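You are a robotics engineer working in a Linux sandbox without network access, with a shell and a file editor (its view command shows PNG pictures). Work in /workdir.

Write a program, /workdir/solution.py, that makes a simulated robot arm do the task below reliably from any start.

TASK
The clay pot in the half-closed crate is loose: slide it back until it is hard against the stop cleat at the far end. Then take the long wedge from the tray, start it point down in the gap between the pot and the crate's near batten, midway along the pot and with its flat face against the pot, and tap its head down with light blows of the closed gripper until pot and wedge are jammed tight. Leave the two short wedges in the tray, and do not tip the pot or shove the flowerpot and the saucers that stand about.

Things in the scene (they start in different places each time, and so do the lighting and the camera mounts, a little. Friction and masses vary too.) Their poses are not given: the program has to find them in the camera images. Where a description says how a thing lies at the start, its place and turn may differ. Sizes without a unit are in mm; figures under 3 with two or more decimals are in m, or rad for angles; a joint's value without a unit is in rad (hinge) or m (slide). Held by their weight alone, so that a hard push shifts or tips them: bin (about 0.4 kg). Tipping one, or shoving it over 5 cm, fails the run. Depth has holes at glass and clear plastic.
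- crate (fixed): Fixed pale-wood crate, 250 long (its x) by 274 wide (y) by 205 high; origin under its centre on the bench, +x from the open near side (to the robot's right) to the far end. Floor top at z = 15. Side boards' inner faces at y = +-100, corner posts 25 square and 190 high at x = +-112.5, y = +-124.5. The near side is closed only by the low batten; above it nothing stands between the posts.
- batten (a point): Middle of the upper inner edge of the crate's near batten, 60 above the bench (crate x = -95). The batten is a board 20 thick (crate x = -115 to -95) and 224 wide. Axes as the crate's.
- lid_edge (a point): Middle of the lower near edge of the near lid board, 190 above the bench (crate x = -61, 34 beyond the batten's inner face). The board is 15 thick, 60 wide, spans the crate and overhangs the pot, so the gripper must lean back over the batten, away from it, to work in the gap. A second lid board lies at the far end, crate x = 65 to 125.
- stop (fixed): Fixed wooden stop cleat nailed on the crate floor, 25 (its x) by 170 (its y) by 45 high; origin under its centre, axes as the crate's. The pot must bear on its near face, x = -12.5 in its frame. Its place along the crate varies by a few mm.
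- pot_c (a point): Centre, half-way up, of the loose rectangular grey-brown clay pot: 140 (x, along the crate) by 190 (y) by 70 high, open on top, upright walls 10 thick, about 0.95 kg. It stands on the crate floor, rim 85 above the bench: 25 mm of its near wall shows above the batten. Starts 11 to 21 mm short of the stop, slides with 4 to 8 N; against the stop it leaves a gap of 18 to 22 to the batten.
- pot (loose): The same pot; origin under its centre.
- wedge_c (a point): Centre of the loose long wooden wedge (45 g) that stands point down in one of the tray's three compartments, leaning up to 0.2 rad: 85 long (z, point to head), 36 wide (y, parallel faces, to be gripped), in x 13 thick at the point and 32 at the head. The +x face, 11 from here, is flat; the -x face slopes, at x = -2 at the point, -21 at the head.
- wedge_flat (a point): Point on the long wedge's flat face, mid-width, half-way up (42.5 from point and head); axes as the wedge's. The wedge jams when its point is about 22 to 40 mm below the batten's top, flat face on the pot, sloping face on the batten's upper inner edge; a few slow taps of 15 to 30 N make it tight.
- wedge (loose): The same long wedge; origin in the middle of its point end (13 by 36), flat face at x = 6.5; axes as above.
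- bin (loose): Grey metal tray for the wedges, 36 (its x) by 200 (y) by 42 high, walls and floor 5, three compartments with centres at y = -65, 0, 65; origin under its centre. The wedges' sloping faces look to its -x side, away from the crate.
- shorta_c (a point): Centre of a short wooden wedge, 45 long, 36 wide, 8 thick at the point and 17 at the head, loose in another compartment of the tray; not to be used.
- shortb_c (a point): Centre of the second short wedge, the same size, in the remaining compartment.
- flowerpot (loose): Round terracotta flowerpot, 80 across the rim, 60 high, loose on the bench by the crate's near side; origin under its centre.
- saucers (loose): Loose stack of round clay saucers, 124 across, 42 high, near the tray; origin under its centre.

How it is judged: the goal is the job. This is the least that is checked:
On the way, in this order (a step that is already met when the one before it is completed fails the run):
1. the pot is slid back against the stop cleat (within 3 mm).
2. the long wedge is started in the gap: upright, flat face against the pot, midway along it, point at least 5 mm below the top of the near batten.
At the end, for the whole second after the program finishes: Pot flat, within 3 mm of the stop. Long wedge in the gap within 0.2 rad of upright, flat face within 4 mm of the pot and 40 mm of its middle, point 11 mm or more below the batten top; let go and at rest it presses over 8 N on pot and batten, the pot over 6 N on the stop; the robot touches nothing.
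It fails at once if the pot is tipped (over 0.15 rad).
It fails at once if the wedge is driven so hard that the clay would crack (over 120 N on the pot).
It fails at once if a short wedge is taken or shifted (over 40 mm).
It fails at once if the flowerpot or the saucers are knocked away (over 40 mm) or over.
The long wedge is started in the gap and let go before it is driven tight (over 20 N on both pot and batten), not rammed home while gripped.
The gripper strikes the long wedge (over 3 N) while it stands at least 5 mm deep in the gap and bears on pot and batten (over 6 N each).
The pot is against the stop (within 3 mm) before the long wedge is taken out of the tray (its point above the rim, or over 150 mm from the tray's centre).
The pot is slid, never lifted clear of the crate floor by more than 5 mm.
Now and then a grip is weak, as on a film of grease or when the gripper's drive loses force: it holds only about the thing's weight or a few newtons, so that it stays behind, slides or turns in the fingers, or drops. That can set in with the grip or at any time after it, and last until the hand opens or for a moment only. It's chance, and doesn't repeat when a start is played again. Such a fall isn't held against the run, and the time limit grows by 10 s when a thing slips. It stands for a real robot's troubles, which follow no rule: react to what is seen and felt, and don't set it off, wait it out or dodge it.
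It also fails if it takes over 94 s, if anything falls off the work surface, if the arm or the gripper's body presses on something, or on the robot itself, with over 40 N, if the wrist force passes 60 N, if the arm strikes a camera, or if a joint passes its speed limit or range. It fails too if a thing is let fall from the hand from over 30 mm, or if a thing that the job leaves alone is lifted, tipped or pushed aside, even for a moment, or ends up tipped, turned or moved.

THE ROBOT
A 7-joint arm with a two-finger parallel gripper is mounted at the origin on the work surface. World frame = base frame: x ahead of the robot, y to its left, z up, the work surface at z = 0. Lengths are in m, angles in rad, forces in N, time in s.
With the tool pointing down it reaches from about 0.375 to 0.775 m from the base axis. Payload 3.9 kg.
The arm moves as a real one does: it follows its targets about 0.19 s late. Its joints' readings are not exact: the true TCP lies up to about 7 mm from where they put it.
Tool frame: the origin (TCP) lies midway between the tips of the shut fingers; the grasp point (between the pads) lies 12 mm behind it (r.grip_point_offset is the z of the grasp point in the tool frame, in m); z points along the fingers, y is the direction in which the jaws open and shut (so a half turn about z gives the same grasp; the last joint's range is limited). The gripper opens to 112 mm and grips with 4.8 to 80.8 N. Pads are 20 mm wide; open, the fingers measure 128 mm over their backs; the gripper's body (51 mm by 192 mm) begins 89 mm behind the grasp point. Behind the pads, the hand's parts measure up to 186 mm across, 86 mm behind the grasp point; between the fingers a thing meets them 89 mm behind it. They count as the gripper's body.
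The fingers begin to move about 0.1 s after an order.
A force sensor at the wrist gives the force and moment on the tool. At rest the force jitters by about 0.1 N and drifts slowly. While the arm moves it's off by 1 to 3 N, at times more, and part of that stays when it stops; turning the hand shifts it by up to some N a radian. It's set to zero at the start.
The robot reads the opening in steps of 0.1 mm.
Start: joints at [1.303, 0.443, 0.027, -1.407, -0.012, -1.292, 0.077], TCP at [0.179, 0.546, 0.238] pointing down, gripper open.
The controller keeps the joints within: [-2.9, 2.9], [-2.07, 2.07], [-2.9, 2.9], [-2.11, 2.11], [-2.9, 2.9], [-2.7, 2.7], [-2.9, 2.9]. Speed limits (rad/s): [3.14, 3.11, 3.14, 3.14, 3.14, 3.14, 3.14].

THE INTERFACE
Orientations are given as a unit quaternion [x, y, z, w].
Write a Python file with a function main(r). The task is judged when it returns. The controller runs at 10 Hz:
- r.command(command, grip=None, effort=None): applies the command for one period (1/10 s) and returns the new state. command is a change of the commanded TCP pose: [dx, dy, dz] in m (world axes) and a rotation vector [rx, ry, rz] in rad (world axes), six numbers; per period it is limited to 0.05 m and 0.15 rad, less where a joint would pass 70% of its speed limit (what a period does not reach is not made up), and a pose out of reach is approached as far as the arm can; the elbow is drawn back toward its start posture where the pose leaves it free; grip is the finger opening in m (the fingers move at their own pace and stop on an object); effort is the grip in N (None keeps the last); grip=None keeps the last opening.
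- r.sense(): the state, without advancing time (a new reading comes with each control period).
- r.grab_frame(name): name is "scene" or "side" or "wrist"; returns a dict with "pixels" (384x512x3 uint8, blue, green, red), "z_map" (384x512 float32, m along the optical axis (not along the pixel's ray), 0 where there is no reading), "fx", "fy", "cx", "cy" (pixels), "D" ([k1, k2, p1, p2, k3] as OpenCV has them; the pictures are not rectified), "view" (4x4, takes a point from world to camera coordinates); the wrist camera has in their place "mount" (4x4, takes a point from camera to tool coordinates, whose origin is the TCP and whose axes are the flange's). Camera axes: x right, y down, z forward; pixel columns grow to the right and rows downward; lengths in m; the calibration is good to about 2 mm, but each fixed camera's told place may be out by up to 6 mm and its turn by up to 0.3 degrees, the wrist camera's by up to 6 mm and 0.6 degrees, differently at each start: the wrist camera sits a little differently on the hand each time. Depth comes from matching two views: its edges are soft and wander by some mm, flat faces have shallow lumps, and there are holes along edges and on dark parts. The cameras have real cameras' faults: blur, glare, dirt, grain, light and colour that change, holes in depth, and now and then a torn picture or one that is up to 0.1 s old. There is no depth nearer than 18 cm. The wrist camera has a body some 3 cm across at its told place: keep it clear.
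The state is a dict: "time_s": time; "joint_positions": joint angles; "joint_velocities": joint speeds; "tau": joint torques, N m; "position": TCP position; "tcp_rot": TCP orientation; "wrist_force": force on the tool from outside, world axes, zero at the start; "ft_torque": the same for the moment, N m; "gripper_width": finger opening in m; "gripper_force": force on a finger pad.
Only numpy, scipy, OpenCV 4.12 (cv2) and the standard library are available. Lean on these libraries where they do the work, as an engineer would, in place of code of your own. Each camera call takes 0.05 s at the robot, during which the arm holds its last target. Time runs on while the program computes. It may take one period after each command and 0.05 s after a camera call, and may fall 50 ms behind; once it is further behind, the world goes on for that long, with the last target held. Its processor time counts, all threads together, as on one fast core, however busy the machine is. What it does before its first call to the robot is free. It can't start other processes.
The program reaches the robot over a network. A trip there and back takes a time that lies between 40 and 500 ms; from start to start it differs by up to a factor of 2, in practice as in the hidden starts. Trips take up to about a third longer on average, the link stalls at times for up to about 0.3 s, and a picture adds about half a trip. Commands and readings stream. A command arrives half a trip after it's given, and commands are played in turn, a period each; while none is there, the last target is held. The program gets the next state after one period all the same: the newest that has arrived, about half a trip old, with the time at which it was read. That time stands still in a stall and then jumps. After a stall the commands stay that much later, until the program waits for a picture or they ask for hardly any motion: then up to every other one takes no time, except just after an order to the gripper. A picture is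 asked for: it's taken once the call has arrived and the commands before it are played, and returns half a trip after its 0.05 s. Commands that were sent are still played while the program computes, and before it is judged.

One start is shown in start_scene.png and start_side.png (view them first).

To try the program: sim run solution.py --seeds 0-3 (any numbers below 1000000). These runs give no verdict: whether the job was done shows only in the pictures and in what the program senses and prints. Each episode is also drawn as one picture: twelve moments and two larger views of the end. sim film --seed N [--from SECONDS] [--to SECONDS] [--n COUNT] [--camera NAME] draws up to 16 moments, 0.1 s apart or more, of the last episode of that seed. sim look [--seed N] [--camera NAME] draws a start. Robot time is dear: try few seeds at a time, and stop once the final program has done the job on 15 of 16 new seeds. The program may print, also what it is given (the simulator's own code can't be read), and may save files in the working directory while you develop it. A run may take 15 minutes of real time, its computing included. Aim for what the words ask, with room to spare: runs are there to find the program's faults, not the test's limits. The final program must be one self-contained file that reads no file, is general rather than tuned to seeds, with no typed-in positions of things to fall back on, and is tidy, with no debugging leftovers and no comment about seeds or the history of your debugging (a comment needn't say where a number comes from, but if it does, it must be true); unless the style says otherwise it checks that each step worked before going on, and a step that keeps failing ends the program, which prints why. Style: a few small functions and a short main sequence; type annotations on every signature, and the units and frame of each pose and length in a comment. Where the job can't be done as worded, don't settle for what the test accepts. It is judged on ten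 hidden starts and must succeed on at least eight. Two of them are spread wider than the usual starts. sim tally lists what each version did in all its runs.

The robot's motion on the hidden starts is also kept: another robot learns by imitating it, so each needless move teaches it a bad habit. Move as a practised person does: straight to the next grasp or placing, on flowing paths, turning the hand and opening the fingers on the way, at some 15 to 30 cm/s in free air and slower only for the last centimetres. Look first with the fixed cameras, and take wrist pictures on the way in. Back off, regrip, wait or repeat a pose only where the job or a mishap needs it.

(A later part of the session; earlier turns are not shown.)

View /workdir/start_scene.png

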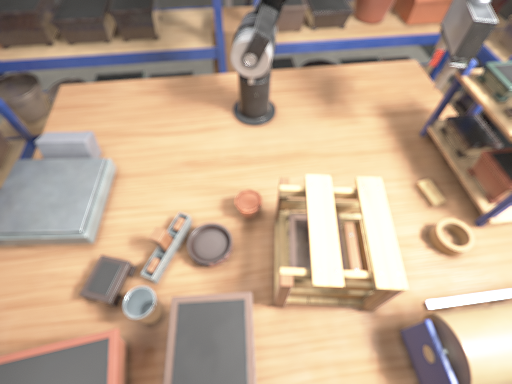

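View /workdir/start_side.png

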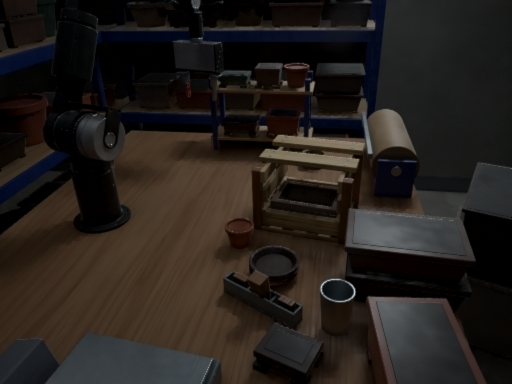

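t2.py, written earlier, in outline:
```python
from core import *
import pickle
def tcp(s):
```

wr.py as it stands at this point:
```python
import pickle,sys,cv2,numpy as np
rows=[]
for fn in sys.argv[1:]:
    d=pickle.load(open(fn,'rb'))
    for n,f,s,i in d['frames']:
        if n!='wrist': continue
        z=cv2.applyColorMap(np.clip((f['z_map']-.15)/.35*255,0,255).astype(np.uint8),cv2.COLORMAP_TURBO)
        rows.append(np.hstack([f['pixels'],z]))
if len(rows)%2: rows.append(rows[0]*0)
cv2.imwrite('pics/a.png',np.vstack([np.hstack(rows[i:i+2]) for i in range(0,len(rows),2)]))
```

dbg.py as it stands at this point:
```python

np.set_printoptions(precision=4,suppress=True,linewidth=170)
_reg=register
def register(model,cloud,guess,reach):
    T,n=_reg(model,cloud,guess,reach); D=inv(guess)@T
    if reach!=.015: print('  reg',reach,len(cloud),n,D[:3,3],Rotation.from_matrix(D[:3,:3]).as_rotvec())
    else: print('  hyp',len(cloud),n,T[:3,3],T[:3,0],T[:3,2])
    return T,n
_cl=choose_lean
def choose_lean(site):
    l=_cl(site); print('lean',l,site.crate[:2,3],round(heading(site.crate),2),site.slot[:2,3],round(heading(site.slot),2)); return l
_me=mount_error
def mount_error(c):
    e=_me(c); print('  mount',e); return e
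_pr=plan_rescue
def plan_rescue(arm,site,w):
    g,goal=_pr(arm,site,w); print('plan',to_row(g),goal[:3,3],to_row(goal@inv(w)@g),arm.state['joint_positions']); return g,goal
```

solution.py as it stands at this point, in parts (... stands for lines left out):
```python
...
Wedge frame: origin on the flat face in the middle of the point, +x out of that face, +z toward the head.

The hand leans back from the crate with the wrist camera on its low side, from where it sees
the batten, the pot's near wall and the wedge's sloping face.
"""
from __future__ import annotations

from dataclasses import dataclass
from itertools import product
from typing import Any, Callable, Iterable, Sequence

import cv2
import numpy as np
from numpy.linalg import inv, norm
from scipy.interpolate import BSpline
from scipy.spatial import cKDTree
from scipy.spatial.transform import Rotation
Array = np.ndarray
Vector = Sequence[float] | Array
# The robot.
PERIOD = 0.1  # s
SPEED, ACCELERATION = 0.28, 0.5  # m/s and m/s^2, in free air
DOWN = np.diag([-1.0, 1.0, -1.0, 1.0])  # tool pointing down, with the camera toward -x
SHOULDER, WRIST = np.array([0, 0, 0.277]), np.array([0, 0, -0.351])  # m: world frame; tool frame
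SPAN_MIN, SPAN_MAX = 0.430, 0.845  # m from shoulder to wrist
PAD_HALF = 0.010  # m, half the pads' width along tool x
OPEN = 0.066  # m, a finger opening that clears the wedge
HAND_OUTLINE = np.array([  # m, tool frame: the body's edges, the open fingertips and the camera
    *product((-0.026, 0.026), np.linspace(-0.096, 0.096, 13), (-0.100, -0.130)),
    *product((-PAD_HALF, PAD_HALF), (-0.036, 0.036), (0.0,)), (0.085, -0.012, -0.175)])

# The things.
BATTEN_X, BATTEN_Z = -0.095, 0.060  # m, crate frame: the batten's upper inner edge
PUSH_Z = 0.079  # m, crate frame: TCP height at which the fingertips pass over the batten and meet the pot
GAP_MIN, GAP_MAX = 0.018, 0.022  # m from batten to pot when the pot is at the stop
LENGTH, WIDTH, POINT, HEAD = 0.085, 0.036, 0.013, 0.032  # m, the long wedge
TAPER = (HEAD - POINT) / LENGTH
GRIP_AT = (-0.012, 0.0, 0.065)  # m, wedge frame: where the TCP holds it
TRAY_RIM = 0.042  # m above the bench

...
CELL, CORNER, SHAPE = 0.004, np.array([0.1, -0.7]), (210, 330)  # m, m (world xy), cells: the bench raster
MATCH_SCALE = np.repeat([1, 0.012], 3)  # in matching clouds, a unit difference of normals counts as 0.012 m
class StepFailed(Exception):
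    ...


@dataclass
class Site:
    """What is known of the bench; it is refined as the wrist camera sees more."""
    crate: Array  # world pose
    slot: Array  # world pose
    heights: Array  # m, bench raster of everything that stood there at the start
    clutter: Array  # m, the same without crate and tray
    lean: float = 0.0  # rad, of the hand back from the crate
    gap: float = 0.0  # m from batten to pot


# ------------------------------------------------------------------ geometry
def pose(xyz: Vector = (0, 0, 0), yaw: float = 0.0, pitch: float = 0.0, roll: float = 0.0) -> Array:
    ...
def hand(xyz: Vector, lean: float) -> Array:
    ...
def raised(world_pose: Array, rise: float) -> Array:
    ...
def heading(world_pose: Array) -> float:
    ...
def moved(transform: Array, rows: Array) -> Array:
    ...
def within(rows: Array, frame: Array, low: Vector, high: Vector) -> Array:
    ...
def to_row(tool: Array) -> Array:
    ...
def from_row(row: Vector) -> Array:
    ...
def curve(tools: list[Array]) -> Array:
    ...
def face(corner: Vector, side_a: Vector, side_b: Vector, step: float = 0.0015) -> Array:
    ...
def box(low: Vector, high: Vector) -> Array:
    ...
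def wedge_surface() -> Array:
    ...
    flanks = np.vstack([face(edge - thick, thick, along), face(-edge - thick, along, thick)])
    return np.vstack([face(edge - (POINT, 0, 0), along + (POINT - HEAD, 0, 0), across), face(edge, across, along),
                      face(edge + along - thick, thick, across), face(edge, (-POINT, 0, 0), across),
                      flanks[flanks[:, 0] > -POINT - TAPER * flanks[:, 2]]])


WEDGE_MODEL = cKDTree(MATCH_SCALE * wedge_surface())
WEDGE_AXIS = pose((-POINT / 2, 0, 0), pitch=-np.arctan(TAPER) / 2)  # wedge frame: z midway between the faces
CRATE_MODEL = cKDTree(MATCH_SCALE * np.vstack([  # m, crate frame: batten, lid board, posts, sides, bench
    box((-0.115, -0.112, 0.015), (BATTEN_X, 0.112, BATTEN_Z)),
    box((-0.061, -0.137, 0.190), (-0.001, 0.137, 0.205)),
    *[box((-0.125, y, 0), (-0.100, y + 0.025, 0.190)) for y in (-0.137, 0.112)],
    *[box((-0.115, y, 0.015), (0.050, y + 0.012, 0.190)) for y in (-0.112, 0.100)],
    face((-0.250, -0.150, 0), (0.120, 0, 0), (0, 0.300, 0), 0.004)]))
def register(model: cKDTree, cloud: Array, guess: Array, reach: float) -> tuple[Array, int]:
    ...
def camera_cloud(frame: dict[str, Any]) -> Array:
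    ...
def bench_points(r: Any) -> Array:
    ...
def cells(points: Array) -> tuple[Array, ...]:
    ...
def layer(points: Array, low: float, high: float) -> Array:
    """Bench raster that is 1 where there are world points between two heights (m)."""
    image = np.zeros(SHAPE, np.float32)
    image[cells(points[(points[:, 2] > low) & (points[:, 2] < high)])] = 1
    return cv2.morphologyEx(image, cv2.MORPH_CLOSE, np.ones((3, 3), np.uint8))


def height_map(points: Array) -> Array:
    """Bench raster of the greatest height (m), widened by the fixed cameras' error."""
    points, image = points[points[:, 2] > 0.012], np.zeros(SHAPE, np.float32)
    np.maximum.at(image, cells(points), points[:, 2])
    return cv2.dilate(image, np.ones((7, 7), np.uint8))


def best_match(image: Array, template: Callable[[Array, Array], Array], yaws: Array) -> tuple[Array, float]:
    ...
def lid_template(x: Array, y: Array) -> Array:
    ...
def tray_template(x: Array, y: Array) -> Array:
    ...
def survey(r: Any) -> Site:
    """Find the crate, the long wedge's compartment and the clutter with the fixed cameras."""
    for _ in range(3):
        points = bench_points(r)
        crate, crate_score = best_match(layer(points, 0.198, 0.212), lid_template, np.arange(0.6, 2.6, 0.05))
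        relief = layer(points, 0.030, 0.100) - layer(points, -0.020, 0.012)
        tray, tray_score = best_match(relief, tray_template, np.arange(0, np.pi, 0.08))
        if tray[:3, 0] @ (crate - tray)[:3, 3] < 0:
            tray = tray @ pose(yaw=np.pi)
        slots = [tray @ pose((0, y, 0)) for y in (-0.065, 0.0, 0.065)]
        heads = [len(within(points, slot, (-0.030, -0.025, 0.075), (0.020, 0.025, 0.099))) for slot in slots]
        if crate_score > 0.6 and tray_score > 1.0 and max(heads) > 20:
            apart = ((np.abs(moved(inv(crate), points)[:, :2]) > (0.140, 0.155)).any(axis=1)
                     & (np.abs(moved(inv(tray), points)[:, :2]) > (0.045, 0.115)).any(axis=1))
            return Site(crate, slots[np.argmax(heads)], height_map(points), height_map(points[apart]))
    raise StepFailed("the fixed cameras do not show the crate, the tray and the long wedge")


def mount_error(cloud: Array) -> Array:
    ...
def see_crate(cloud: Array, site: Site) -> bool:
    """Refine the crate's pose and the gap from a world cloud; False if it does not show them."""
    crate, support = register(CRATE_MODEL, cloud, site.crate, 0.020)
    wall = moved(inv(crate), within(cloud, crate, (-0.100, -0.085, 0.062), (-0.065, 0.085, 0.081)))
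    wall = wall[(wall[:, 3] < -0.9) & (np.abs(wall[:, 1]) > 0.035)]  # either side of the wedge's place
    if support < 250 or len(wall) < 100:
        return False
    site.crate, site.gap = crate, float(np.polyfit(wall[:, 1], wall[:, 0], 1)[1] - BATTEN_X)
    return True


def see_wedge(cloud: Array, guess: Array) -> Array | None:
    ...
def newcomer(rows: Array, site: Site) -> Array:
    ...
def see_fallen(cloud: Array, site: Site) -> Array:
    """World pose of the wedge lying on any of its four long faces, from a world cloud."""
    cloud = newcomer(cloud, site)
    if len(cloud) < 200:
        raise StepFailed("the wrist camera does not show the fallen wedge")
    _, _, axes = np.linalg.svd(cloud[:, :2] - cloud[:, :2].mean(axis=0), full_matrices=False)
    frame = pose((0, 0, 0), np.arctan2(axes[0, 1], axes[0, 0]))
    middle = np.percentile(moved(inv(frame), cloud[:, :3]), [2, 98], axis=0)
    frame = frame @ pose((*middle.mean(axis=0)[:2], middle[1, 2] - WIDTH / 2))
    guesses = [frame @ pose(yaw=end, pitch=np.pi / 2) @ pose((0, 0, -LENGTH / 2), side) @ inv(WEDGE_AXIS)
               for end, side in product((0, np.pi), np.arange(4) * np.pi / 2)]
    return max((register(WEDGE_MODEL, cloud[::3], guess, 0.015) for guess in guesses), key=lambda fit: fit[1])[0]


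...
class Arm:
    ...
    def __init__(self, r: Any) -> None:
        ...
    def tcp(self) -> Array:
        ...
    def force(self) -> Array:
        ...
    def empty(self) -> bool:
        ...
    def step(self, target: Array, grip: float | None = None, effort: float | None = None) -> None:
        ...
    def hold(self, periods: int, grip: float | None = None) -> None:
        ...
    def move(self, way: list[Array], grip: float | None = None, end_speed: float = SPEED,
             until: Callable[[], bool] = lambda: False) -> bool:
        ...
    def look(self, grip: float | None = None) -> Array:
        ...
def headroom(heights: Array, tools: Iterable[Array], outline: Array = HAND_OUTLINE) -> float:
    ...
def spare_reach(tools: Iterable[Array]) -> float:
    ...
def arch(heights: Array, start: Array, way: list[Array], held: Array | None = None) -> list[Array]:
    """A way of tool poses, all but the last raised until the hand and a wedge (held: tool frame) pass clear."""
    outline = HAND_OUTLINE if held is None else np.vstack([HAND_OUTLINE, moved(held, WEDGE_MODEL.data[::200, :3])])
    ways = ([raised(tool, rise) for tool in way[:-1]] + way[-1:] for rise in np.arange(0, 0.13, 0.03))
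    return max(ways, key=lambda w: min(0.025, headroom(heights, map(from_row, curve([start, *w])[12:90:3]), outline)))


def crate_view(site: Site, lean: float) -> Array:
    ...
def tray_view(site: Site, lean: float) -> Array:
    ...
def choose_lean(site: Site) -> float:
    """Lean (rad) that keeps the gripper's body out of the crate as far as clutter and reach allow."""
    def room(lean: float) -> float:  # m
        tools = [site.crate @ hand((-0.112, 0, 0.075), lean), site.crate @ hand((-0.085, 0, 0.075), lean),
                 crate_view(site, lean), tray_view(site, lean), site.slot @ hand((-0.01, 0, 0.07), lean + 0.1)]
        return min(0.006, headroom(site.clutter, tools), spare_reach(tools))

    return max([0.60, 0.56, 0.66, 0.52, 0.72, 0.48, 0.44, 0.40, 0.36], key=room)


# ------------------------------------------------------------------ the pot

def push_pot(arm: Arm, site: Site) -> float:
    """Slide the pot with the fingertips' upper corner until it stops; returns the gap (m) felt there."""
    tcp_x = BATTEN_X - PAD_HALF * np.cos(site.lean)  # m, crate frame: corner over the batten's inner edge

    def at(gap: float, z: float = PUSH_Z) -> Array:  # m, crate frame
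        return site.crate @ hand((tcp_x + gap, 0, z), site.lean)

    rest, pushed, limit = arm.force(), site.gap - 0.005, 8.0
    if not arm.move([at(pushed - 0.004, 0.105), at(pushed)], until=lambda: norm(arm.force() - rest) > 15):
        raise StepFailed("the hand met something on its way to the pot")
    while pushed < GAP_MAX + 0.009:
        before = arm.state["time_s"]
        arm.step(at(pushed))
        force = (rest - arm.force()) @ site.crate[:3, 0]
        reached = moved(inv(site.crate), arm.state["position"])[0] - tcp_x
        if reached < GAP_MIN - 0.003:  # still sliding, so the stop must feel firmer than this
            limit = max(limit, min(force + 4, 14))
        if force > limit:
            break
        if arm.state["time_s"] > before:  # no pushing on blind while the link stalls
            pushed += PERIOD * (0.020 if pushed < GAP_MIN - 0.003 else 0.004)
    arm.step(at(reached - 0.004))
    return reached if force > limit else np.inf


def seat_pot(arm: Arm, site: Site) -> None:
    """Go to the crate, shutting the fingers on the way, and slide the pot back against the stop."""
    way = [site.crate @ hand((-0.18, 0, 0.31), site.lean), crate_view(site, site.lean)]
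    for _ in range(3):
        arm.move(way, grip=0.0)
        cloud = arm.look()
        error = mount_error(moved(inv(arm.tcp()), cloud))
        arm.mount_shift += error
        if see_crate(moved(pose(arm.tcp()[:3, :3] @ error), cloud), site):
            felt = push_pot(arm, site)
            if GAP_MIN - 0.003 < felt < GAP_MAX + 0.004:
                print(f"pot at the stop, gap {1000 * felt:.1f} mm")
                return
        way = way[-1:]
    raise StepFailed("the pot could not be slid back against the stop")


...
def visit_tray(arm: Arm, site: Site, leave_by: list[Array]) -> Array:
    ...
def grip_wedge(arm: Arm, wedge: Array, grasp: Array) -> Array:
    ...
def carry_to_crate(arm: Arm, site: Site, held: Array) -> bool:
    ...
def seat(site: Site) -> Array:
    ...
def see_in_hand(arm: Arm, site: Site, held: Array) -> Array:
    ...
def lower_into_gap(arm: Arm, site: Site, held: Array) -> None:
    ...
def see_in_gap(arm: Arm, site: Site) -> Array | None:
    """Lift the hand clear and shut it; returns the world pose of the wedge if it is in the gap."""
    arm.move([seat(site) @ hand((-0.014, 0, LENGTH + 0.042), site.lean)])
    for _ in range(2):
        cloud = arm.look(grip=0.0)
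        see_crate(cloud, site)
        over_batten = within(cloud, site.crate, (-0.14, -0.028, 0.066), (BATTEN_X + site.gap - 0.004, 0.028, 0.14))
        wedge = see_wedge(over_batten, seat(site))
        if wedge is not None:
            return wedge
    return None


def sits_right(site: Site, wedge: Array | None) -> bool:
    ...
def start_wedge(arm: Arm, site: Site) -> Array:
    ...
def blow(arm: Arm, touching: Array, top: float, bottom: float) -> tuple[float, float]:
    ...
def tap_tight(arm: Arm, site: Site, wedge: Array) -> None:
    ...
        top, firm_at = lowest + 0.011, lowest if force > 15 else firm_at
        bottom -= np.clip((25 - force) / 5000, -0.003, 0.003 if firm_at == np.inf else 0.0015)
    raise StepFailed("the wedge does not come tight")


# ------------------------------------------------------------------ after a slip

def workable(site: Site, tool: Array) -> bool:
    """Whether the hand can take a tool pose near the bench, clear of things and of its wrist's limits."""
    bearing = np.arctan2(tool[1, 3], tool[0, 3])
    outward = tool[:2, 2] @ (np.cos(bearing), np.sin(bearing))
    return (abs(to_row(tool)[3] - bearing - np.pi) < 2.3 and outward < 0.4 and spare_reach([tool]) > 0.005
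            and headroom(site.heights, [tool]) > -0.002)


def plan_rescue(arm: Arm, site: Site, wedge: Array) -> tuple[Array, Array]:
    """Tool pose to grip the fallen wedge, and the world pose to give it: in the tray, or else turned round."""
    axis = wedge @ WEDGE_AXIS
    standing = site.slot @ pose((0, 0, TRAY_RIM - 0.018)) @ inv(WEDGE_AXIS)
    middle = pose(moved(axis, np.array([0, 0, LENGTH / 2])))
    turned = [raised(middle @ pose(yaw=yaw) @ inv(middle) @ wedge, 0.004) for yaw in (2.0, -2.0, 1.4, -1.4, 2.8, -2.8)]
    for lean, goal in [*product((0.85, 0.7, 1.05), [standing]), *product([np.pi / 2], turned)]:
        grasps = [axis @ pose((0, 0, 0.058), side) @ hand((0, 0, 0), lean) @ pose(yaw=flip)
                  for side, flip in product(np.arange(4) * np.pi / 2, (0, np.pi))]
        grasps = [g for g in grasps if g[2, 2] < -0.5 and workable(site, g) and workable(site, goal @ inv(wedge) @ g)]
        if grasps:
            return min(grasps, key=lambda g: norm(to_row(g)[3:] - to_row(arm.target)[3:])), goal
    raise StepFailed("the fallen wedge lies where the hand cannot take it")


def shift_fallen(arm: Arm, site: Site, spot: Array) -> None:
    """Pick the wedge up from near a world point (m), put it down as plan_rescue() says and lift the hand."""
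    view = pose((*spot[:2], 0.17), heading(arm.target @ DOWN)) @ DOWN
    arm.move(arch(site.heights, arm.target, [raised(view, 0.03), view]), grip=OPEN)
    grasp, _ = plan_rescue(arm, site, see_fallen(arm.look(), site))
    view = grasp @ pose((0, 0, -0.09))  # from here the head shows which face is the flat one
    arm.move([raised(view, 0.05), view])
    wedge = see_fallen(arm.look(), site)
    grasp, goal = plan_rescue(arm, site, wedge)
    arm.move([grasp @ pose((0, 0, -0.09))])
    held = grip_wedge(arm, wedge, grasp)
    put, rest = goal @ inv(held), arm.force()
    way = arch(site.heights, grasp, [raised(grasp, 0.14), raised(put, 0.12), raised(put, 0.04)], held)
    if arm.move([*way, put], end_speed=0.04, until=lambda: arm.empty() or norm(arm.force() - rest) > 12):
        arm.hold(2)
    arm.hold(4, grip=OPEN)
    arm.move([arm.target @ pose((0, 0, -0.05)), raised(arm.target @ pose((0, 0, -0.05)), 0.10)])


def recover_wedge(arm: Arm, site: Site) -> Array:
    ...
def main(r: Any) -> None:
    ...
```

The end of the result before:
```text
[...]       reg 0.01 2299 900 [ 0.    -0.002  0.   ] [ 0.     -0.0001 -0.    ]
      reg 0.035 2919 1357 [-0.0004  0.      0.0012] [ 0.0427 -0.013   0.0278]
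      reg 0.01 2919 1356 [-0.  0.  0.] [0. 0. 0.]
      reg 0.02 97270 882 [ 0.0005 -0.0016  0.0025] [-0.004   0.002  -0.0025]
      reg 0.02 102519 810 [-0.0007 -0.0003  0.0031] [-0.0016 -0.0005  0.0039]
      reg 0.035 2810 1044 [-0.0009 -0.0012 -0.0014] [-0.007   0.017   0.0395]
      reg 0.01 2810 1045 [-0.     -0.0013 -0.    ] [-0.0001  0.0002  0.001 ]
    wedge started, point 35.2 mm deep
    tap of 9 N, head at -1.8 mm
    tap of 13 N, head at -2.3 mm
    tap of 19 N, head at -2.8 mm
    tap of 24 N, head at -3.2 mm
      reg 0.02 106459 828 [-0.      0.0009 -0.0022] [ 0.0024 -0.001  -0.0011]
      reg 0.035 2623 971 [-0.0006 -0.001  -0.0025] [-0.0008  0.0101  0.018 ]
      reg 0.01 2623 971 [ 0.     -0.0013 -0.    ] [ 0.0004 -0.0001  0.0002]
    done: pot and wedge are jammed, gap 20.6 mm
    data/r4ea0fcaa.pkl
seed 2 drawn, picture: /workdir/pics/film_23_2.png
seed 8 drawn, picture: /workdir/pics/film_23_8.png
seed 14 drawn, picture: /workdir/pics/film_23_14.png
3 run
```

```bash
cd /workdir; cat > t8.py <<'E'
from solution import *
import pickle,sys,glob
from t2 import tcp
np.set_printoptions(precision=2,suppress=True,linewidth=200)
class F:
    def __init__(s,d): s.d=d
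    def grab_frame(s,n): return s.d[n][0]
for fn in sorted(glob.glob('data/r*')):
  d=pickle.load(open(fn,'rb')); Fr=d['frames']
  site=survey(F({n:[f] for n,f,s,i in Fr[:2]})); c0=site.crate
  n,f,s,i0=Fr[2]; cl=moved(f['mount'],camera_cloud(f)); sh=mount_error(cl); cl=moved(tcp(s)@pose(sh),cl)
  q=moved(inv(c0),within(cl,c0,(-.09,-.13,.015),(0,.13,.19)))
  L=q[q[:,4]>.9];R=q[q[:,4]<-.9]
  see_crate(cl,site)
  L2=d['log'][i0:Fr[3][3]-25]; M=np.array([(l[2]['ft_torque']-s['ft_torque'])@tcp(s)[:3,2] for l in L2]); Fo=[norm(l[2]['wrist_force']-s['wrist_force']) for l in L2]
  print(fn[6:10],len(L),len(R),np.percentile(L[:,1],[10,50,90])*1e3,np.percentile(R[:,1],[10,50,90])*1e3,'icp y %.1f'%(moved(inv(c0)@site.crate,np.array([-.06,0,.1]))[1]*1e3),'Mz',M.min().round(2),M.max().round(2),'F',round(max(Fo),1))
E
python3 t8.py
```

```text
02f1 787 1341 [-99.6  -98.42 -97.72] [ 82.32 101.06 101.93] icp y 1.4 Mz -0.01 0.02 F 5.0
0417 713 1465 [-93.51 -92.91 -92.38] [ 84.36 106.07 106.97] icp y 6.4 Mz -0.02 0.03 F 15.3
35f0 473 751 [-96.87 -95.99 -95.11] [ 81.94 103.   104.01] icp y 4.1 Mz -0.05 0.02 F 10.5
3b18 874 1394 [-102.29 -101.11 -100.09] [79.35 98.31 99.04] icp y -1.6 Mz -0.01 0.02 F 4.6
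4ea0 331 529 [-104.43 -102.72 -102.24] [76.6  96.76 97.72] icp y -2.3 Mz -0.01 0.02 F 8.6
5799 711 1599 [-89.68 -89.1  -88.44] [ 89.71 112.   112.78] icp y -0.4 Mz -0.02 0.35 F 8.4
5966 727 1470 [-90.97 -90.11 -89.43] [ 92.83 110.37 111.29] icp y 10.3 Mz -0.01 0.02 F 14.3
6608 835 1490 [-95.35 -94.57 -93.98] [ 86.41 104.51 105.56] icp y 5.4 Mz -0.02 0.02 F 8.7
7d7a 850 1360 [-98.93 -98.35 -97.7 ] [ 83.77 100.83 101.53] icp y 1.5 Mz -0.03 0.02 F 8.9
8fb3 529 800 [-102.92 -102.22 -101.5 ] [80.9  98.77 99.56] icp y -1.3 Mz -0.04 0.03 F 16.0
a367 762 1233 [-97.68 -97.1  -96.48] [ 83.82 102.86 103.52] icp y 2.8 Mz -0.0 0.03 F 9.3
b84a 1012 1311 [-101.74 -100.96 -100.1 ] [ 84.33 100.59 101.6 ] icp y 0.4 Mz -0.04 0.01 F 10.0
c97b 756 1352 [-96.21 -95.29 -94.59] [ 86.96 104.62 105.45] icp y 4.9 Mz -0.0 0.04 F 12.5
e1d4 323 821 [-98.64 -98.07 -97.42] [ 79.53 102.51 103.33] icp y 1.9 Mz -0.01 0.03 F 9.5
```

```bash
cd /workdir; python3 - <<'E'
s=open('solution.py').read()
def rep(a,b):
    global s
    assert s.count(a)==1,a
    s=s.replace(a,b)
rep('''    crate, support = register(CRATE_MODEL, cloud, site.crate, 0.020)
''','''    inside = moved(inv(site.crate), within(cloud, site.crate, (-0.090, -0.130, 0.090), (0, 0.130, 0.190)))
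    sides = [inside[sign * inside[:, 4] > 0.9, 1] for sign in (1, -1)]
    middle = np.mean([np.median(y) for y in sides]) if min(map(len, sides)) > 20 else 0.0
    crate, support = register(CRATE_MODEL, cloud, site.crate @ pose((0, middle, 0)), 0.020)
''')
rep("PUSH_Z = 0.079","PUSH_Z = 0.077")
rep("[0.60, 0.56, 0.66, 0.52, 0.72, 0.48, 0.44, 0.40, 0.36]","[0.65, 0.60, 0.56, 0.72, 0.52, 0.48, 0.44, 0.40, 0.36]")
rep('''    rest, pushed, limit = arm.force(), site.gap - 0.005, 8.0
    if not arm.move([at(pushed - 0.004, 0.105), at(pushed)], until=lambda: norm(arm.force() - rest) > 15):
        raise StepFailed("the hand met something on its way to the pot")
''','''    rest, rest_moment, pushed, limit = arm.force(), arm.state["ft_torque"], site.gap - 0.005, 8.0
    if not arm.move([at(pushed - 0.004, 0.105), at(pushed)], end_speed=0.08,
                    until=lambda: norm(arm.force() - rest) > 15):
        return None
''')
rep('''    arm.step(at(reached - 0.004))
    return reached if force > limit else np.inf
''','''    twist = (arm.state["ft_torque"] - rest_moment) @ arm.target[:3, 2]  # N m; large if the body touches
    arm.step(at(reached - 0.004))
    return reached if force > limit and abs(twist) < 0.2 else None
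''')
rep('''def push_pot(arm: Arm, site: Site) -> float:
    """Slide the pot with the fingertips' upper corner until it stops; returns the gap (m) felt there."""''','''def push_pot(arm: Arm, site: Site) -> float | None:
    """Slide the pot with the fingertips' upper corner; returns the gap (m) at which they feel it stop."""''')
rep("if GAP_MIN - 0.003 < felt < GAP_MAX + 0.004:","if felt is not None and GAP_MIN - 0.003 < felt < GAP_MAX + 0.004:")
open('solution.py','w').write(s)
E
sed -i 's/(-.09,-.13,.015)/(-.09,-.13,.09)/' t8.py; python3 t8.py
cat > inj.py <<'E'

_carry=carry_to_crate
def carry_to_crate(arm,site,held,_n=[0]):
    _n[0]+=1
    if _n[0]>1: return _carry(arm,site,held)
    step=arm.step; k=[0]
    def bad(t,grip=None,effort=None):
        k[0]+=1
        step(t,0.05 if DROP<=k[0]<DROP+3 else 0.0,effort)
    arm.step=bad
    try: return _carry(arm,site,held)
    finally: del arm.step
E
(cat solution.py dbg.py; echo DROP=13; cat inj.py rec.py) > dev.py; sim run dev.py --seeds 8
```

```text
02f1 718 1113 [-99.64 -98.44 -97.81] [100.48 101.23 101.98] icp y 1.2 Mz -0.01 0.02 F 5.0
0417 680 1238 [-93.5  -92.93 -92.45] [105.47 106.23 107.  ] icp y 6.3 Mz -0.02 0.03 F 15.3
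35f0 423 619 [-96.83 -96.01 -95.37] [102.35 103.14 104.07] icp y 4.2 Mz -0.05 0.02 F 10.5
3b18 761 1148 [-102.32 -101.14 -100.38] [97.81 98.41 99.1 ] icp y -1.6 Mz -0.01 0.02 F 4.6
4ea0 249 378 [-103.21 -102.58 -102.21] [96.28 96.95 97.8 ] icp y -2.5 Mz -0.01 0.02 F 8.6
5799 653 1334 [-89.68 -89.1  -88.55] [111.3  112.11 112.81] icp y 11.9 Mz -0.02 0.35 F 8.4
5966 648 1235 [-90.86 -90.09 -89.56] [109.77 110.51 111.37] icp y 10.4 Mz -0.01 0.02 F 14.3
6608 773 1240 [-95.27 -94.55 -94.  ] [103.9  104.69 105.65] icp y 5.4 Mz -0.02 0.02 F 8.7
7d7a 778 1157 [-98.94 -98.37 -97.78] [100.18 100.95 101.57] icp y 1.5 Mz -0.03 0.02 F 8.9
8fb3 459 640 [-102.93 -102.2  -101.57] [98.27 98.89 99.61] icp y -1.2 Mz -0.04 0.03 F 16.0
a367 670 1041 [-97.58 -97.07 -96.52] [102.28 102.98 103.57] icp y 2.9 Mz -0.0 0.03 F 9.3
b84a 914 1149 [-101.66 -100.96 -100.29] [ 99.69 100.73 101.63] icp y 0.5 Mz -0.04 0.01 F 10.0
c97b 679 1107 [-95.81 -95.21 -94.54] [104.03 104.78 105.5 ] icp y 5.0 Mz -0.0 0.04 F 12.5
e1d4 295 577 [-98.61 -98.06 -97.47] [102.11 102.69 103.4 ] icp y 2.0 Mz -0.01 0.03 F 9.5
seed 8: ran (24.96 s, 1.03 s of it while the program computed)
  peaks (forces smoothed over 0.04 s; joint_speed as a share of its limit): {'wrist_N': 11.76, 'joint_speed': 0.33}
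  printed:
    lean 0.65 [0.582 0.138] 1.3 [ 0.554 -0.246] 1.28
      mount [0.0013 0.002  0.0019]
      reg 0.02 121655 864 [ 0.007   0.0012 -0.0036] [0.0028 0.0006 0.0101]
    pot at the stop, gap 20.3 mm
      reg 0.035 2360 977 [ 0.0106 -0.0013  0.0005] [ 0.0051 -0.02    0.0162]
      reg 0.01 2360 981 [ 0.     -0.0014 -0.    ] [ 0.0002 -0.     -0.    ]
      reg 0.02 116564 800 [-0.0002 -0.0003  0.0013] [-0.0011 -0.0001 -0.0052]
      reg 0.02 117026 825 [ 0.0006 -0.0003  0.0018] [-0.0043  0.0002  0.0037]
      reg 0.02 111030 840 [-0.      0.      0.0003] [ 0.0004  0.0004 -0.0013]
      reg 0.02 111159 801 [0.     0.     0.0003] [-0.0006 -0.0015  0.0016]
    the wedge slipped or sits badly; taking it again
      hyp 1036 663 [ 0.5246 -0.0511 -0.0019] [-0.0008 -0.0066 -1.    ] [-0.8009  0.5987 -0.0033]
      hyp 1036 517 [ 0.51   -0.0627 -0.0061] [-0.5984 -0.8012  0.0072] [-0.7817  0.5857  0.2141]
      hyp 1036 667 [ 0.5239 -0.0505  0.0114] [ 0.1752 -0.1243  0.9767] [-0.7815  0.5857  0.2147]
      hyp 1036 526 [ 0.52   -0.0543 -0.0068] [ 0.754   0.6546 -0.0544] [-0.6328  0.746   0.2075]
      hyp 1036 673 [0.4537 0.002  0.0176] [-0.3417  0.2489 -0.9063] [ 0.7247 -0.5441 -0.4227]
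      hyp 1036 524 [ 0.4505 -0.0022  0.0123] [0.4147 0.9091 0.0394] [ 0.8926 -0.398  -0.2118]
      hyp 1036 667 [ 0.4575 -0.0007  0.0296] [ 0.1752 -0.1242  0.9767] [ 0.7813 -0.5861 -0.2147]
      hyp 1036 517 [ 0.4436 -0.0129  0.0122] [-0.5989 -0.8008  0.0073] [ 0.7811 -0.5861 -0.2152]
    stopped: the fallen wedge lies where the hand cannot take it
    data/r579944c2.pkl
seed 8 drawn, picture: /workdir/pics/film_24_8.png
1 run
```

```bash
cd /workdir; python3 - <<'E'
s=open('solution.py').read()
def rep(a,b):
    global s
    assert s.count(a)==1,a
    s=s.replace(a,b)
a=s.index("def plan_rescue"); b=s.index("def shift_fallen")
s=s[:a]+'''def grasps_between(site: Site, wedge: Array, goal: Array, leans: Sequence[float]) -> list[Array]:
    """Workable tool poses, at leans (rad) to the wedge's axis, to take it from one world pose to another."""
    grasps = [wedge @ WEDGE_AXIS @ pose((0, 0, 0.058), side) @ hand((0, 0, 0), lean) @ pose(yaw=flip)
              for lean, side, flip in product(leans, np.arange(4) * np.pi / 2, (0, np.pi))]
    return [g for g in grasps if g[2, 2] < -0.5 and workable(site, g) and workable(site, goal @ inv(wedge) @ g)]


def plan_rescue(arm: Arm, site: Site, wedge: Array) -> tuple[Array, Array]:
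    """Tool pose to grip the fallen wedge, and the world pose to give it: in the tray, or else lying handier."""
    from_head, from_above = (0.7, 0.85, 1.05), (1.25, 1.57, 1.85)  # rad
    goal = standing = site.slot @ pose((0, 0, TRAY_RIM - 0.018)) @ inv(WEDGE_AXIS)
    grasps = grasps_between(site, wedge, standing, from_head)
    middle = moved(wedge @ WEDGE_AXIS, np.array([0, 0, LENGTH / 2]))
    for dx, dy, yaw in product((0, -0.08, 0.08), (0, -0.08, 0.08), (1.0, -1.0, 2.0, -2.0, 3.0)):
        if grasps:
            break
        goal = pose((middle[0] + dx, middle[1] + dy, 0.020), yaw) @ pose(-middle) @ wedge
        if headroom(site.heights, [goal], WEDGE_OUTLINE) > -0.005 and grasps_between(site, goal, standing, from_head):
            grasps = grasps_between(site, wedge, goal, from_above)
    if not grasps:
        raise StepFailed("the fallen wedge lies where the hand cannot take it")
    return min(grasps, key=lambda grasp: norm(to_row(grasp)[3:] - to_row(arm.target)[3:])), goal


'''+s[b:]
rep("WEDGE_AXIS = pose(","WEDGE_OUTLINE = WEDGE_MODEL.data[::47, :3]  # m, wedge frame\nWEDGE_AXIS = pose(")
rep("WEDGE_MODEL.data[::200, :3]","WEDGE_OUTLINE")
rep('''    return max((register(WEDGE_MODEL, cloud[::3], guess, 0.015) for guess in guesses), key=lambda fit: fit[1])[0]
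''','''    fits = [register(WEDGE_MODEL, cloud[::3], guess, 0.015) for guess in guesses]
    rises = [(wedge @ WEDGE_AXIS)[2, 2] for wedge, _ in fits]  # a lying wedge's head is its higher end
    return fits[np.argmax([support * (1 + min(rise, 0)) ** 2 for (_, support), rise in zip(fits, rises)])][0]
''')
open('solution.py','w').write(s)
E
cat > t9.py <<'E'
import sys,pickle,time
exec(open('solution.py').read()); exec(open('dbg.py').read())
from t2 import tcp
class F:
    def __init__(s,d): s.d=d
    def grab_frame(s,n): return s.d[n][0]
d=pickle.load(open(sys.argv[1],'rb')); Fr=d['frames']
site=survey(F({n:[f] for n,f,s,i in Fr[:2]}))
n,f,s,i=Fr[int(sys.argv[2])]
class A: target=tcp(s); state=s
t=time.time(); w=see_fallen(moved(tcp(s)@f['mount'],camera_cloud(f)),site); print(w,time.time()-t)
try: plan_rescue(A,site,w)
except StepFailed as e: print(e)
print(time.time()-t)
E
python3 t9.py data/r579944c2.pkl -1;  python3 wr.py data/r579944c2.pkl
```

View /workdir/pics/film_24_8.png

```text
  hyp 1092 685 [ 0.5268 -0.0505  0.    ] [ 0.0015 -0.0026 -1.    ] [-0.8002  0.5997 -0.0027]
  hyp 1092 535 [ 0.5122 -0.0621 -0.0043] [-0.5993 -0.8006  0.0027] [-0.7815  0.5857  0.215 ]
  hyp 1092 687 [ 0.5261 -0.0499  0.0132] [ 0.1734 -0.1279  0.9765] [-0.7813  0.5858  0.2155]
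  hyp 1092 550 [ 0.5215 -0.0532 -0.0048] [ 0.755   0.6537 -0.0514] [-0.632   0.7463  0.2086]
  hyp 1092 691 [0.456  0.0026 0.0196] [-0.3395  0.2528 -0.906 ] [ 0.7245 -0.544  -0.4233]
  hyp 1092 537 [ 0.4525 -0.0015  0.0142] [0.4147 0.9089 0.0425] [ 0.893  -0.3976 -0.2109]
  hyp 1092 687 [ 0.4597 -0.0001  0.0316] [ 0.1734 -0.1279  0.9765] [ 0.781  -0.5861 -0.2155]
  hyp 1092 529 [ 0.4458 -0.0123  0.014 ] [-0.5998 -0.8002  0.0036] [ 0.781  -0.5863 -0.2151]
[[ 0.1734  0.5996 -0.7813  0.5261]
 [-0.1279  0.8003  0.5858 -0.0499]
 [ 0.9765 -0.0017  0.2155  0.0132]
 [ 0.      0.      0.      1.    ]] 0.21554231643676758
the fallen wedge lies where the hand cannot take it
0.22129368782043457
```

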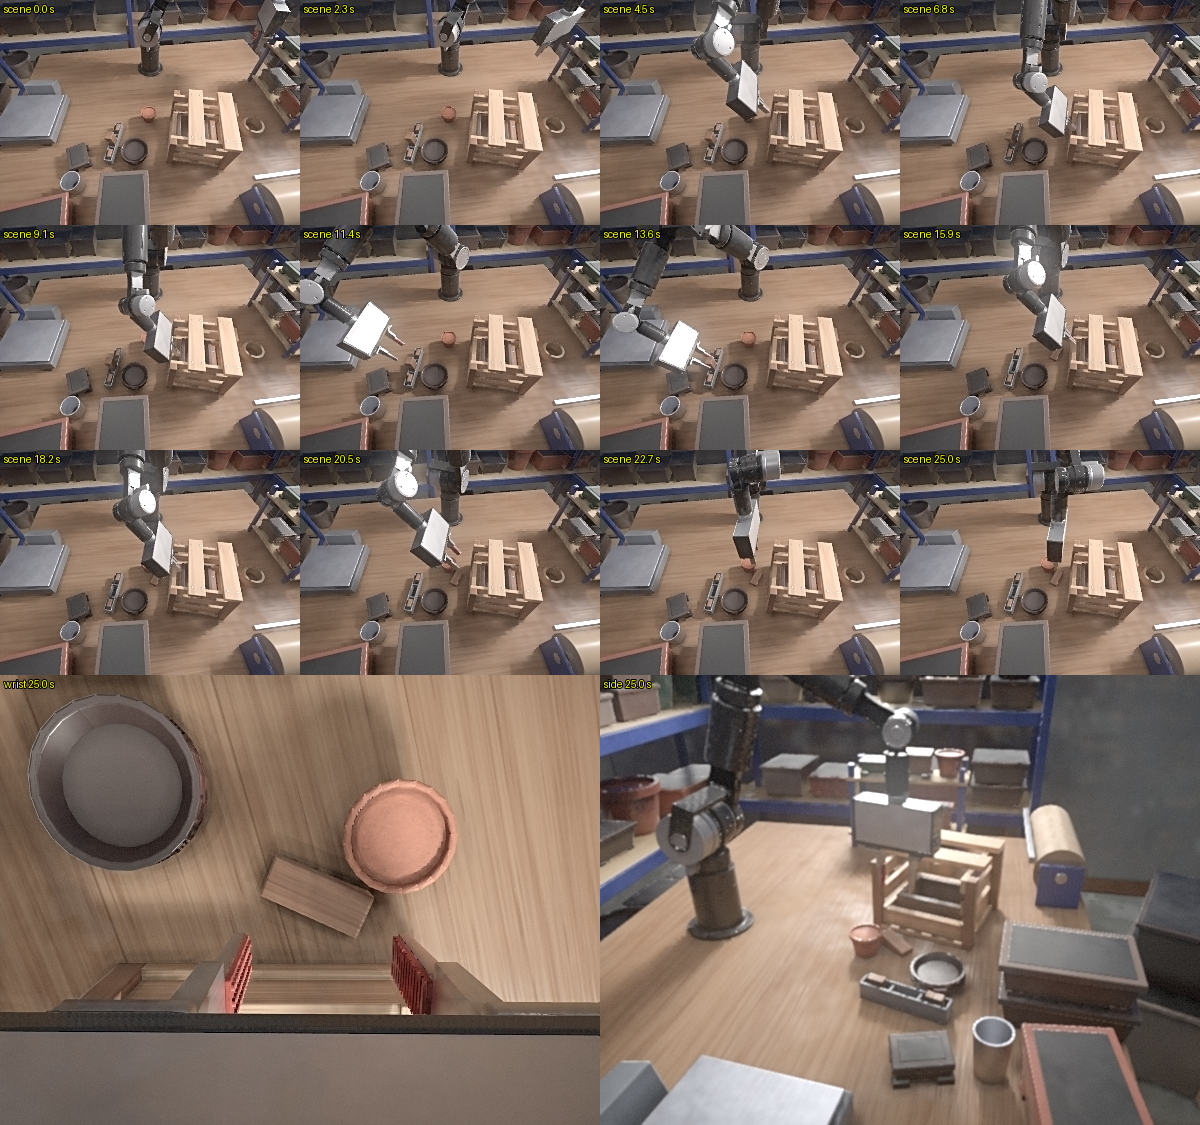

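```bash
cd /workdir; python3 - <<'E'
s=open('solution.py').read()
def rep(a,b):
    global s
    assert s.count(a)==1,a
    s=s.replace(a,b)
rep('''leans: Sequence[float]) -> list[Array]:
    """Workable tool poses, at leans (rad) to the wedge's axis, to take it from one world pose to another."""
    grasps = [wedge @ WEDGE_AXIS @ pose((0, 0, 0.058), side) @ hand((0, 0, 0), lean) @ pose(yaw=flip)
              for lean, side, flip in product(leans, np.arange(4) * np.pi / 2, (0, np.pi))]
    return [g for g in grasps if g[2, 2] < -0.5 and workable(site, g) and workable(site, goal @ inv(wedge) @ g)]
''','''grips: Array) -> list[Array]:
    """World tool poses, of some grips (wedge frame), that can take the wedge from one world pose to another."""
    return [wedge @ grip for grip in grips[(wedge @ grips)[:, 2, 2] < -0.5]
            if workable(site, wedge @ grip) and workable(site, goal @ grip)]
''')
rep('''def workable(''','''def grips_round(places: Sequence[float], leans: Sequence[float]) -> Array:
    """Tool poses (wedge frame) on all four sides of the wedge, at places (m) along and leans (rad) to its axis."""
    return np.array([WEDGE_AXIS @ pose((0, 0, place), side) @ hand((0, 0, 0), lean) @ pose(yaw=flip)
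                     for place, lean, side, flip in product(places, leans, np.arange(4) * np.pi / 2, (0, np.pi))])


def workable(''')
rep("(0.7, 0.85, 1.05), (1.25, 1.57, 1.85)  # rad","grips_round([0.060], (0.7, 0.85, 1.05)), grips_round((0.045, 0.025), (1.2, 1.5, 1.8))")
open('solution.py','w').write(s)
E
cat >> t9.py <<'E'
for g in grips_round((0.045,0.025),(1.2,1.5,1.8)):
    t=w@g
    if t[2,2]<-.5:
        p=moved(t,HAND_OUTLINE); h=p[:,2]-site.heights[cells(p)]; print(to_row(t),workable(site,t),spare_reach([t]),h.min(),HAND_OUTLINE[h.argmin()])
cv2.imwrite('pics/a.png',cv2.resize(cv2.applyColorMap(np.clip(site.heights*1200,0,255).astype(np.uint8),cv2.COLORMAP_TURBO),None,fx=3,fy=3,interpolation=0))
E
python3 t9.py data/r579944c2.pkl -1 | grep -v hyp
```

View /workdir/pics/a.png

```text
[[ 0.1734  0.5996 -0.7813  0.5261]
 [-0.1279  0.8003  0.5858 -0.0499]
 [ 0.9765 -0.0017  0.2155  0.0132]
 [ 0.      0.      0.      1.    ]] 0.2773303985595703
the fallen wedge lies where the hand cannot take it
0.28734827041625977
[ 0.4891 -0.0223  0.0117  2.499   0.2636  0.0017] False -0.005963146261630192 -0.0990895965520546 [-0.026 -0.096 -0.1  ]
[ 0.4891 -0.0223  0.0117  5.6406 -0.2636 -0.0017] False -0.005963146261630192 -0.0990895965520546 [ 0.026  0.096 -0.1  ]
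[ 0.4891 -0.0223  0.0117  2.4985 -0.0364  0.0017] False 0.07783620151505216 -0.04772329331032827 [0.01  0.036 0.   ]
[ 0.4891 -0.0223  0.0117  5.6401  0.0364 -0.0017] False 0.07783620151505216 -0.04772329331032827 [-0.01  -0.036  0.   ]
[ 0.4891 -0.0223  0.0117  2.498  -0.3364  0.0018] False 0.1630086111414823 -0.05066025637199375 [0.01  0.036 0.   ]
[ 0.4891 -0.0223  0.0117  5.6396  0.3364 -0.0018] False 0.1630086111414823 -0.05066025637199375 [-0.01  -0.036  0.   ]
[ 0.505  -0.0342  0.0096  2.499   0.2636  0.0017] False 0.008580651999366529 -0.05210477931401102 [-0.01   0.036  0.   ]
[ 0.505  -0.0342  0.0096  5.6406 -0.2636 -0.0017] False 0.008580651999366529 -0.05210477931401102 [ 0.01  -0.036  0.   ]
[ 0.505  -0.0342  0.0096  2.4985 -0.0364  0.0017] False 0.09396344825810926 -0.049135270691189656 [-0.01   0.036  0.   ]
[ 0.505  -0.0342  0.0096  5.6401  0.0364 -0.0017] False 0.09396344825810926 -0.049135270691189656 [ 0.01  -0.036  0.   ]
[ 0.505  -0.0342  0.0096  2.498  -0.3364  0.0018] False 0.1803133360415345 -0.04619830762952418 [-0.01   0.036  0.   ]
[ 0.505  -0.0342  0.0096  5.6396  0.3364 -0.0018] False 0.1803133360415345 -0.04619830762952418 [ 0.01  -0.036  0.   ]
```

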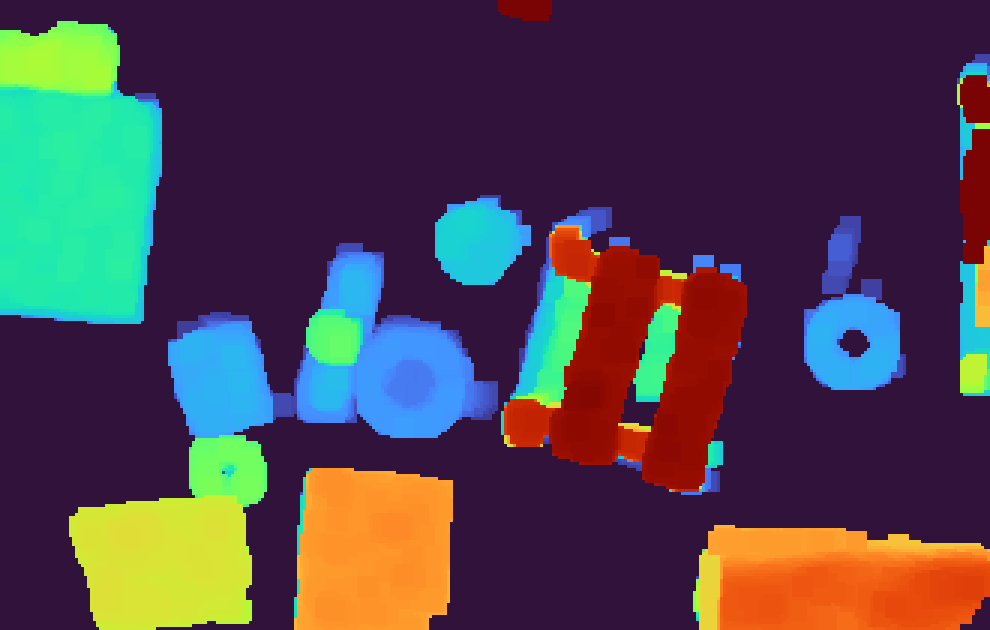

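```bash
cd /workdir; python3 - <<'E'
s=open('solution.py').read()
def rep(a,b):
    global s
    assert s.count(a)==1,a
    s=s.replace(a,b)
rep("import dataclass\n","import dataclass, replace\n")
rep('''def height_map(points: Array) -> Array:
    """Bench raster of the greatest height (m), widened by the fixed cameras' error."""''','''def height_map(points: Array, spread: int = 3) -> Array:
    """Bench raster of the greatest height (m) of world points, widened by some cells for their error."""''')
rep("np.ones((7, 7), np.uint8))","np.ones((2 * spread + 1, 2 * spread + 1), np.uint8))")
rep('''            return Site(crate, slots[np.argmax(heads)], height_map(points), height_map(points[apart]))
''','''            slot = slots[np.argmax(heads)]
            staying = (np.abs(moved(inv(slot), points) - (0, 0, 0.09)) > (0.050, 0.040, 0.040)).any(axis=1)
            return Site(crate, slot, height_map(points[staying]), height_map(points[apart]))
''')
rep("# m, bench raster of everything that stood there at the start","# m, bench raster of everything but the long wedge")
rep('''def plan_rescue(arm: Arm, site: Site, wedge: Array)''','''def look_at_fallen(arm: Arm, site: Site) -> tuple[Array, Site]:
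    """The fallen wedge's world pose, and the site with the heights round it as the wrist camera sees them."""
    cloud = arm.look()
    wedge = see_fallen(cloud, site)
    cloud = cloud[moved(inv(arm.tcp()), cloud[:, :3])[:, 2] > 0.02, :3]  # beyond the fingertips
    seen = cv2.erode(layer(cloud, -0.02, 0.25), np.ones((3, 3), np.uint8)) > 0
    others = cloud[(np.abs(moved(inv(wedge), cloud) - (-HEAD / 2, 0, LENGTH / 2)) > (0.022, 0.024, 0.050)).any(axis=1)]
    return wedge, replace(site, heights=np.where(seen, height_map(others, 1), site.heights))


def plan_rescue(arm: Arm, wedge: Array, site: Site)''')
rep("plan_rescue(arm, site, see_fallen(arm.look(), site))","plan_rescue(arm, *look_at_fallen(arm, site))")
rep('''    wedge = see_fallen(arm.look(), site)
    grasp, goal = plan_rescue(arm, site, wedge)
''','''    wedge, close_up = look_at_fallen(arm, site)
    grasp, goal = plan_rescue(arm, wedge, close_up)
''')
rep("(-0.036, 0.036), (0.0,))","(-0.038, 0.038), (0.0,))")
rep("OPEN = 0.066","OPEN = 0.060")
rep("(-0.14, -0.028, 0.066), (BATTEN_X + site.gap - 0.004, 0.028, 0.14)","(-0.14, -0.035, 0.066), (BATTEN_X + site.gap - 0.004, 0.035, 0.135)")
open('solution.py','w').write(s)
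d=open('dbg.py').read().replace("def plan_rescue(arm,site,w)","def plan_rescue(arm,w,site)").replace("_pr(arm,site,w)","_pr(arm,w,site)").replace("if reach!=.015:","if reach in(.02,.01): pass\n    elif reach!=.015:").replace("T[:3,3],T[:3,0],T[:3,2])","T[:3,3].round(3),T[:3,0].round(2),T[:3,2].round(2))")
open('dbg.py','w').write(d)
E
sed -i 's/0.05 if DROP<=k\[0\]<DROP+3/0.042 if DROP<=k[0]<DROP+2/' inj.py
(cat solution.py dbg.py; echo DROP=9; cat inj.py rec.py) > dev.py; sim run dev.py --seeds 15,16,17
```

```text
seed 15: ran (33.4 s, 0.99 s of it while the program computed)
  peaks (forces smoothed over 0.04 s; joint_speed as a share of its limit): {'wrist_N': 28.1, 'joint_speed': 0.2}
  printed:
    lean 0.65 [0.526 0.226] 1.5 [ 0.498 -0.254] 1.2
      mount [-0.001   0.006   0.0052]
    pot at the stop, gap 22.1 mm
      reg 0.035 2500 987 [ 0.0081 -0.0048  0.0026] [-0.0177 -0.0378 -0.042 ]
    the wedge slipped or sits badly; taking it again
      reg 0.035 2533 1074 [ 0.0082 -0.0026  0.0025] [-0.0255 -0.0166  0.003 ]
      reg 0.035 4284 1225 [ 0.0004  0.     -0.0007] [ 0.0437 -0.0037  0.0139]
      reg 0.035 3350 1347 [ 0.0006 -0.0016 -0.0035] [-0.0016  0.0008  0.0055]
    wedge started, point 39.5 mm deep
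    tap of 14 N, head at -1.8 mm
    tap of 19 N, head at -2.4 mm
    tap of 26 N, head at -2.9 mm
    tap of 26 N, head at -3.0 mm
      reg 0.035 3174 1266 [ 0.0006 -0.001  -0.0054] [0.0084 0.0014 0.0125]
    done: pot and wedge are jammed, gap 20.9 mm
    data/r1c9c8ed9.pkl
seed 16: ran (21.09 s, 0.81 s of it while the program computed)
  peaks (forces smoothed over 0.04 s; joint_speed as a share of its limit): {'wrist_N': 12.64, 'joint_speed': 0.21}
  printed:
    lean 0.6 [0.554 0.186] 1.5 [ 0.518 -0.266] 1.28
      mount [0.0029 0.0014 0.0048]
    pot at the stop, gap 21.1 mm
      reg 0.035 2477 1041 [ 0.0073 -0.0022  0.0014] [ 0.0046 -0.0164 -0.0189]
    the wedge slipped or sits badly; taking it again
      hyp 727 491 [ 0.474 -0.191  0.023] [ 0.21 -0.05 -0.98] [-0.96  0.15 -0.22]
      hyp 727 487 [ 0.466 -0.208  0.018] [-0.16 -0.99  0.01] [-0.99  0.16  0.  ]
      hyp 727 487 [ 0.469 -0.19   0.036] [0.   0.01 1.  ] [-0.99  0.16  0.  ]
      hyp 727 491 [ 0.471 -0.196  0.018] [ 0.37  0.93 -0.01] [-0.93  0.37 -0.  ]
      hyp 727 480 [ 0.384 -0.177  0.023] [-0.22  0.03 -0.98] [ 0.96 -0.16 -0.22]
      hyp 727 450 [ 0.382 -0.182  0.018] [-0.06  1.   -0.  ] [ 1.    0.06 -0.  ]
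      hyp 727 474 [ 0.386 -0.177  0.036] [0.   0.01 1.  ] [ 0.99 -0.16 -0.  ]
      hyp 727 445 [ 0.382 -0.195  0.018] [-0.16 -0.99  0.01] [ 0.99 -0.16 -0.  ]
    stopped: the fallen wedge lies where the hand cannot take it
    data/r9a90e558.pkl
seed 17: ran (19.62 s, 0.8 s of it while the program computed)
  peaks (forces smoothed over 0.04 s; joint_speed as a share of its limit): {'wrist_N': 12.81, 'joint_speed': 0.42}
  printed:
    lean 0.65 [0.454 0.09 ] 1.4 [ 0.546 -0.306] 1.68
      mount [-0.0038  0.0012  0.0049]
    pot at the stop, gap 21.2 mm
      reg 0.035 2370 942 [ 0.0092 -0.0026  0.0003] [-0.0044 -0.0178 -0.0327]
    the wedge slipped or sits badly; taking it again
      hyp 630 368 [ 0.373 -0.29   0.023] [-0.19 -0.1  -0.98] [ 0.86  0.46 -0.22]
      hyp 630 382 [ 0.375 -0.295  0.017] [-0.65  0.76 -0.01] [ 0.76  0.65 -0.  ]
      hyp 630 368 [ 0.374 -0.289  0.035] [-0.  0.  1.] [0.88 0.47 0.  ]
      hyp 630 378 [ 0.383 -0.305  0.017] [ 0.47 -0.88  0.01] [ 0.88  0.47 -0.  ]
      hyp 630 373 [ 0.453 -0.247  0.023] [ 0.2   0.1  -0.98] [-0.86 -0.46 -0.22]
      hyp 630 379 [ 0.457 -0.266  0.017] [ 0.47 -0.88  0.01] [-0.88 -0.47 -0.  ]
      hyp 630 376 [ 0.45  -0.249  0.035] [-0.    0.01  1.  ] [-0.88 -0.47  0.  ]
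      hyp 630 379 [ 0.454 -0.253  0.017] [-0.27  0.96 -0.01] [-0.96 -0.27 -0.  ]
    stopped: the fallen wedge lies where the hand cannot take it
    data/r6b60a744.pkl
seed 15 drawn, picture: /workdir/pics/film_27_15.png
seed 16 drawn, picture: /workdir/pics/film_27_16.png
seed 17 drawn, picture: /workdir/pics/film_27_17.png
3 run
```

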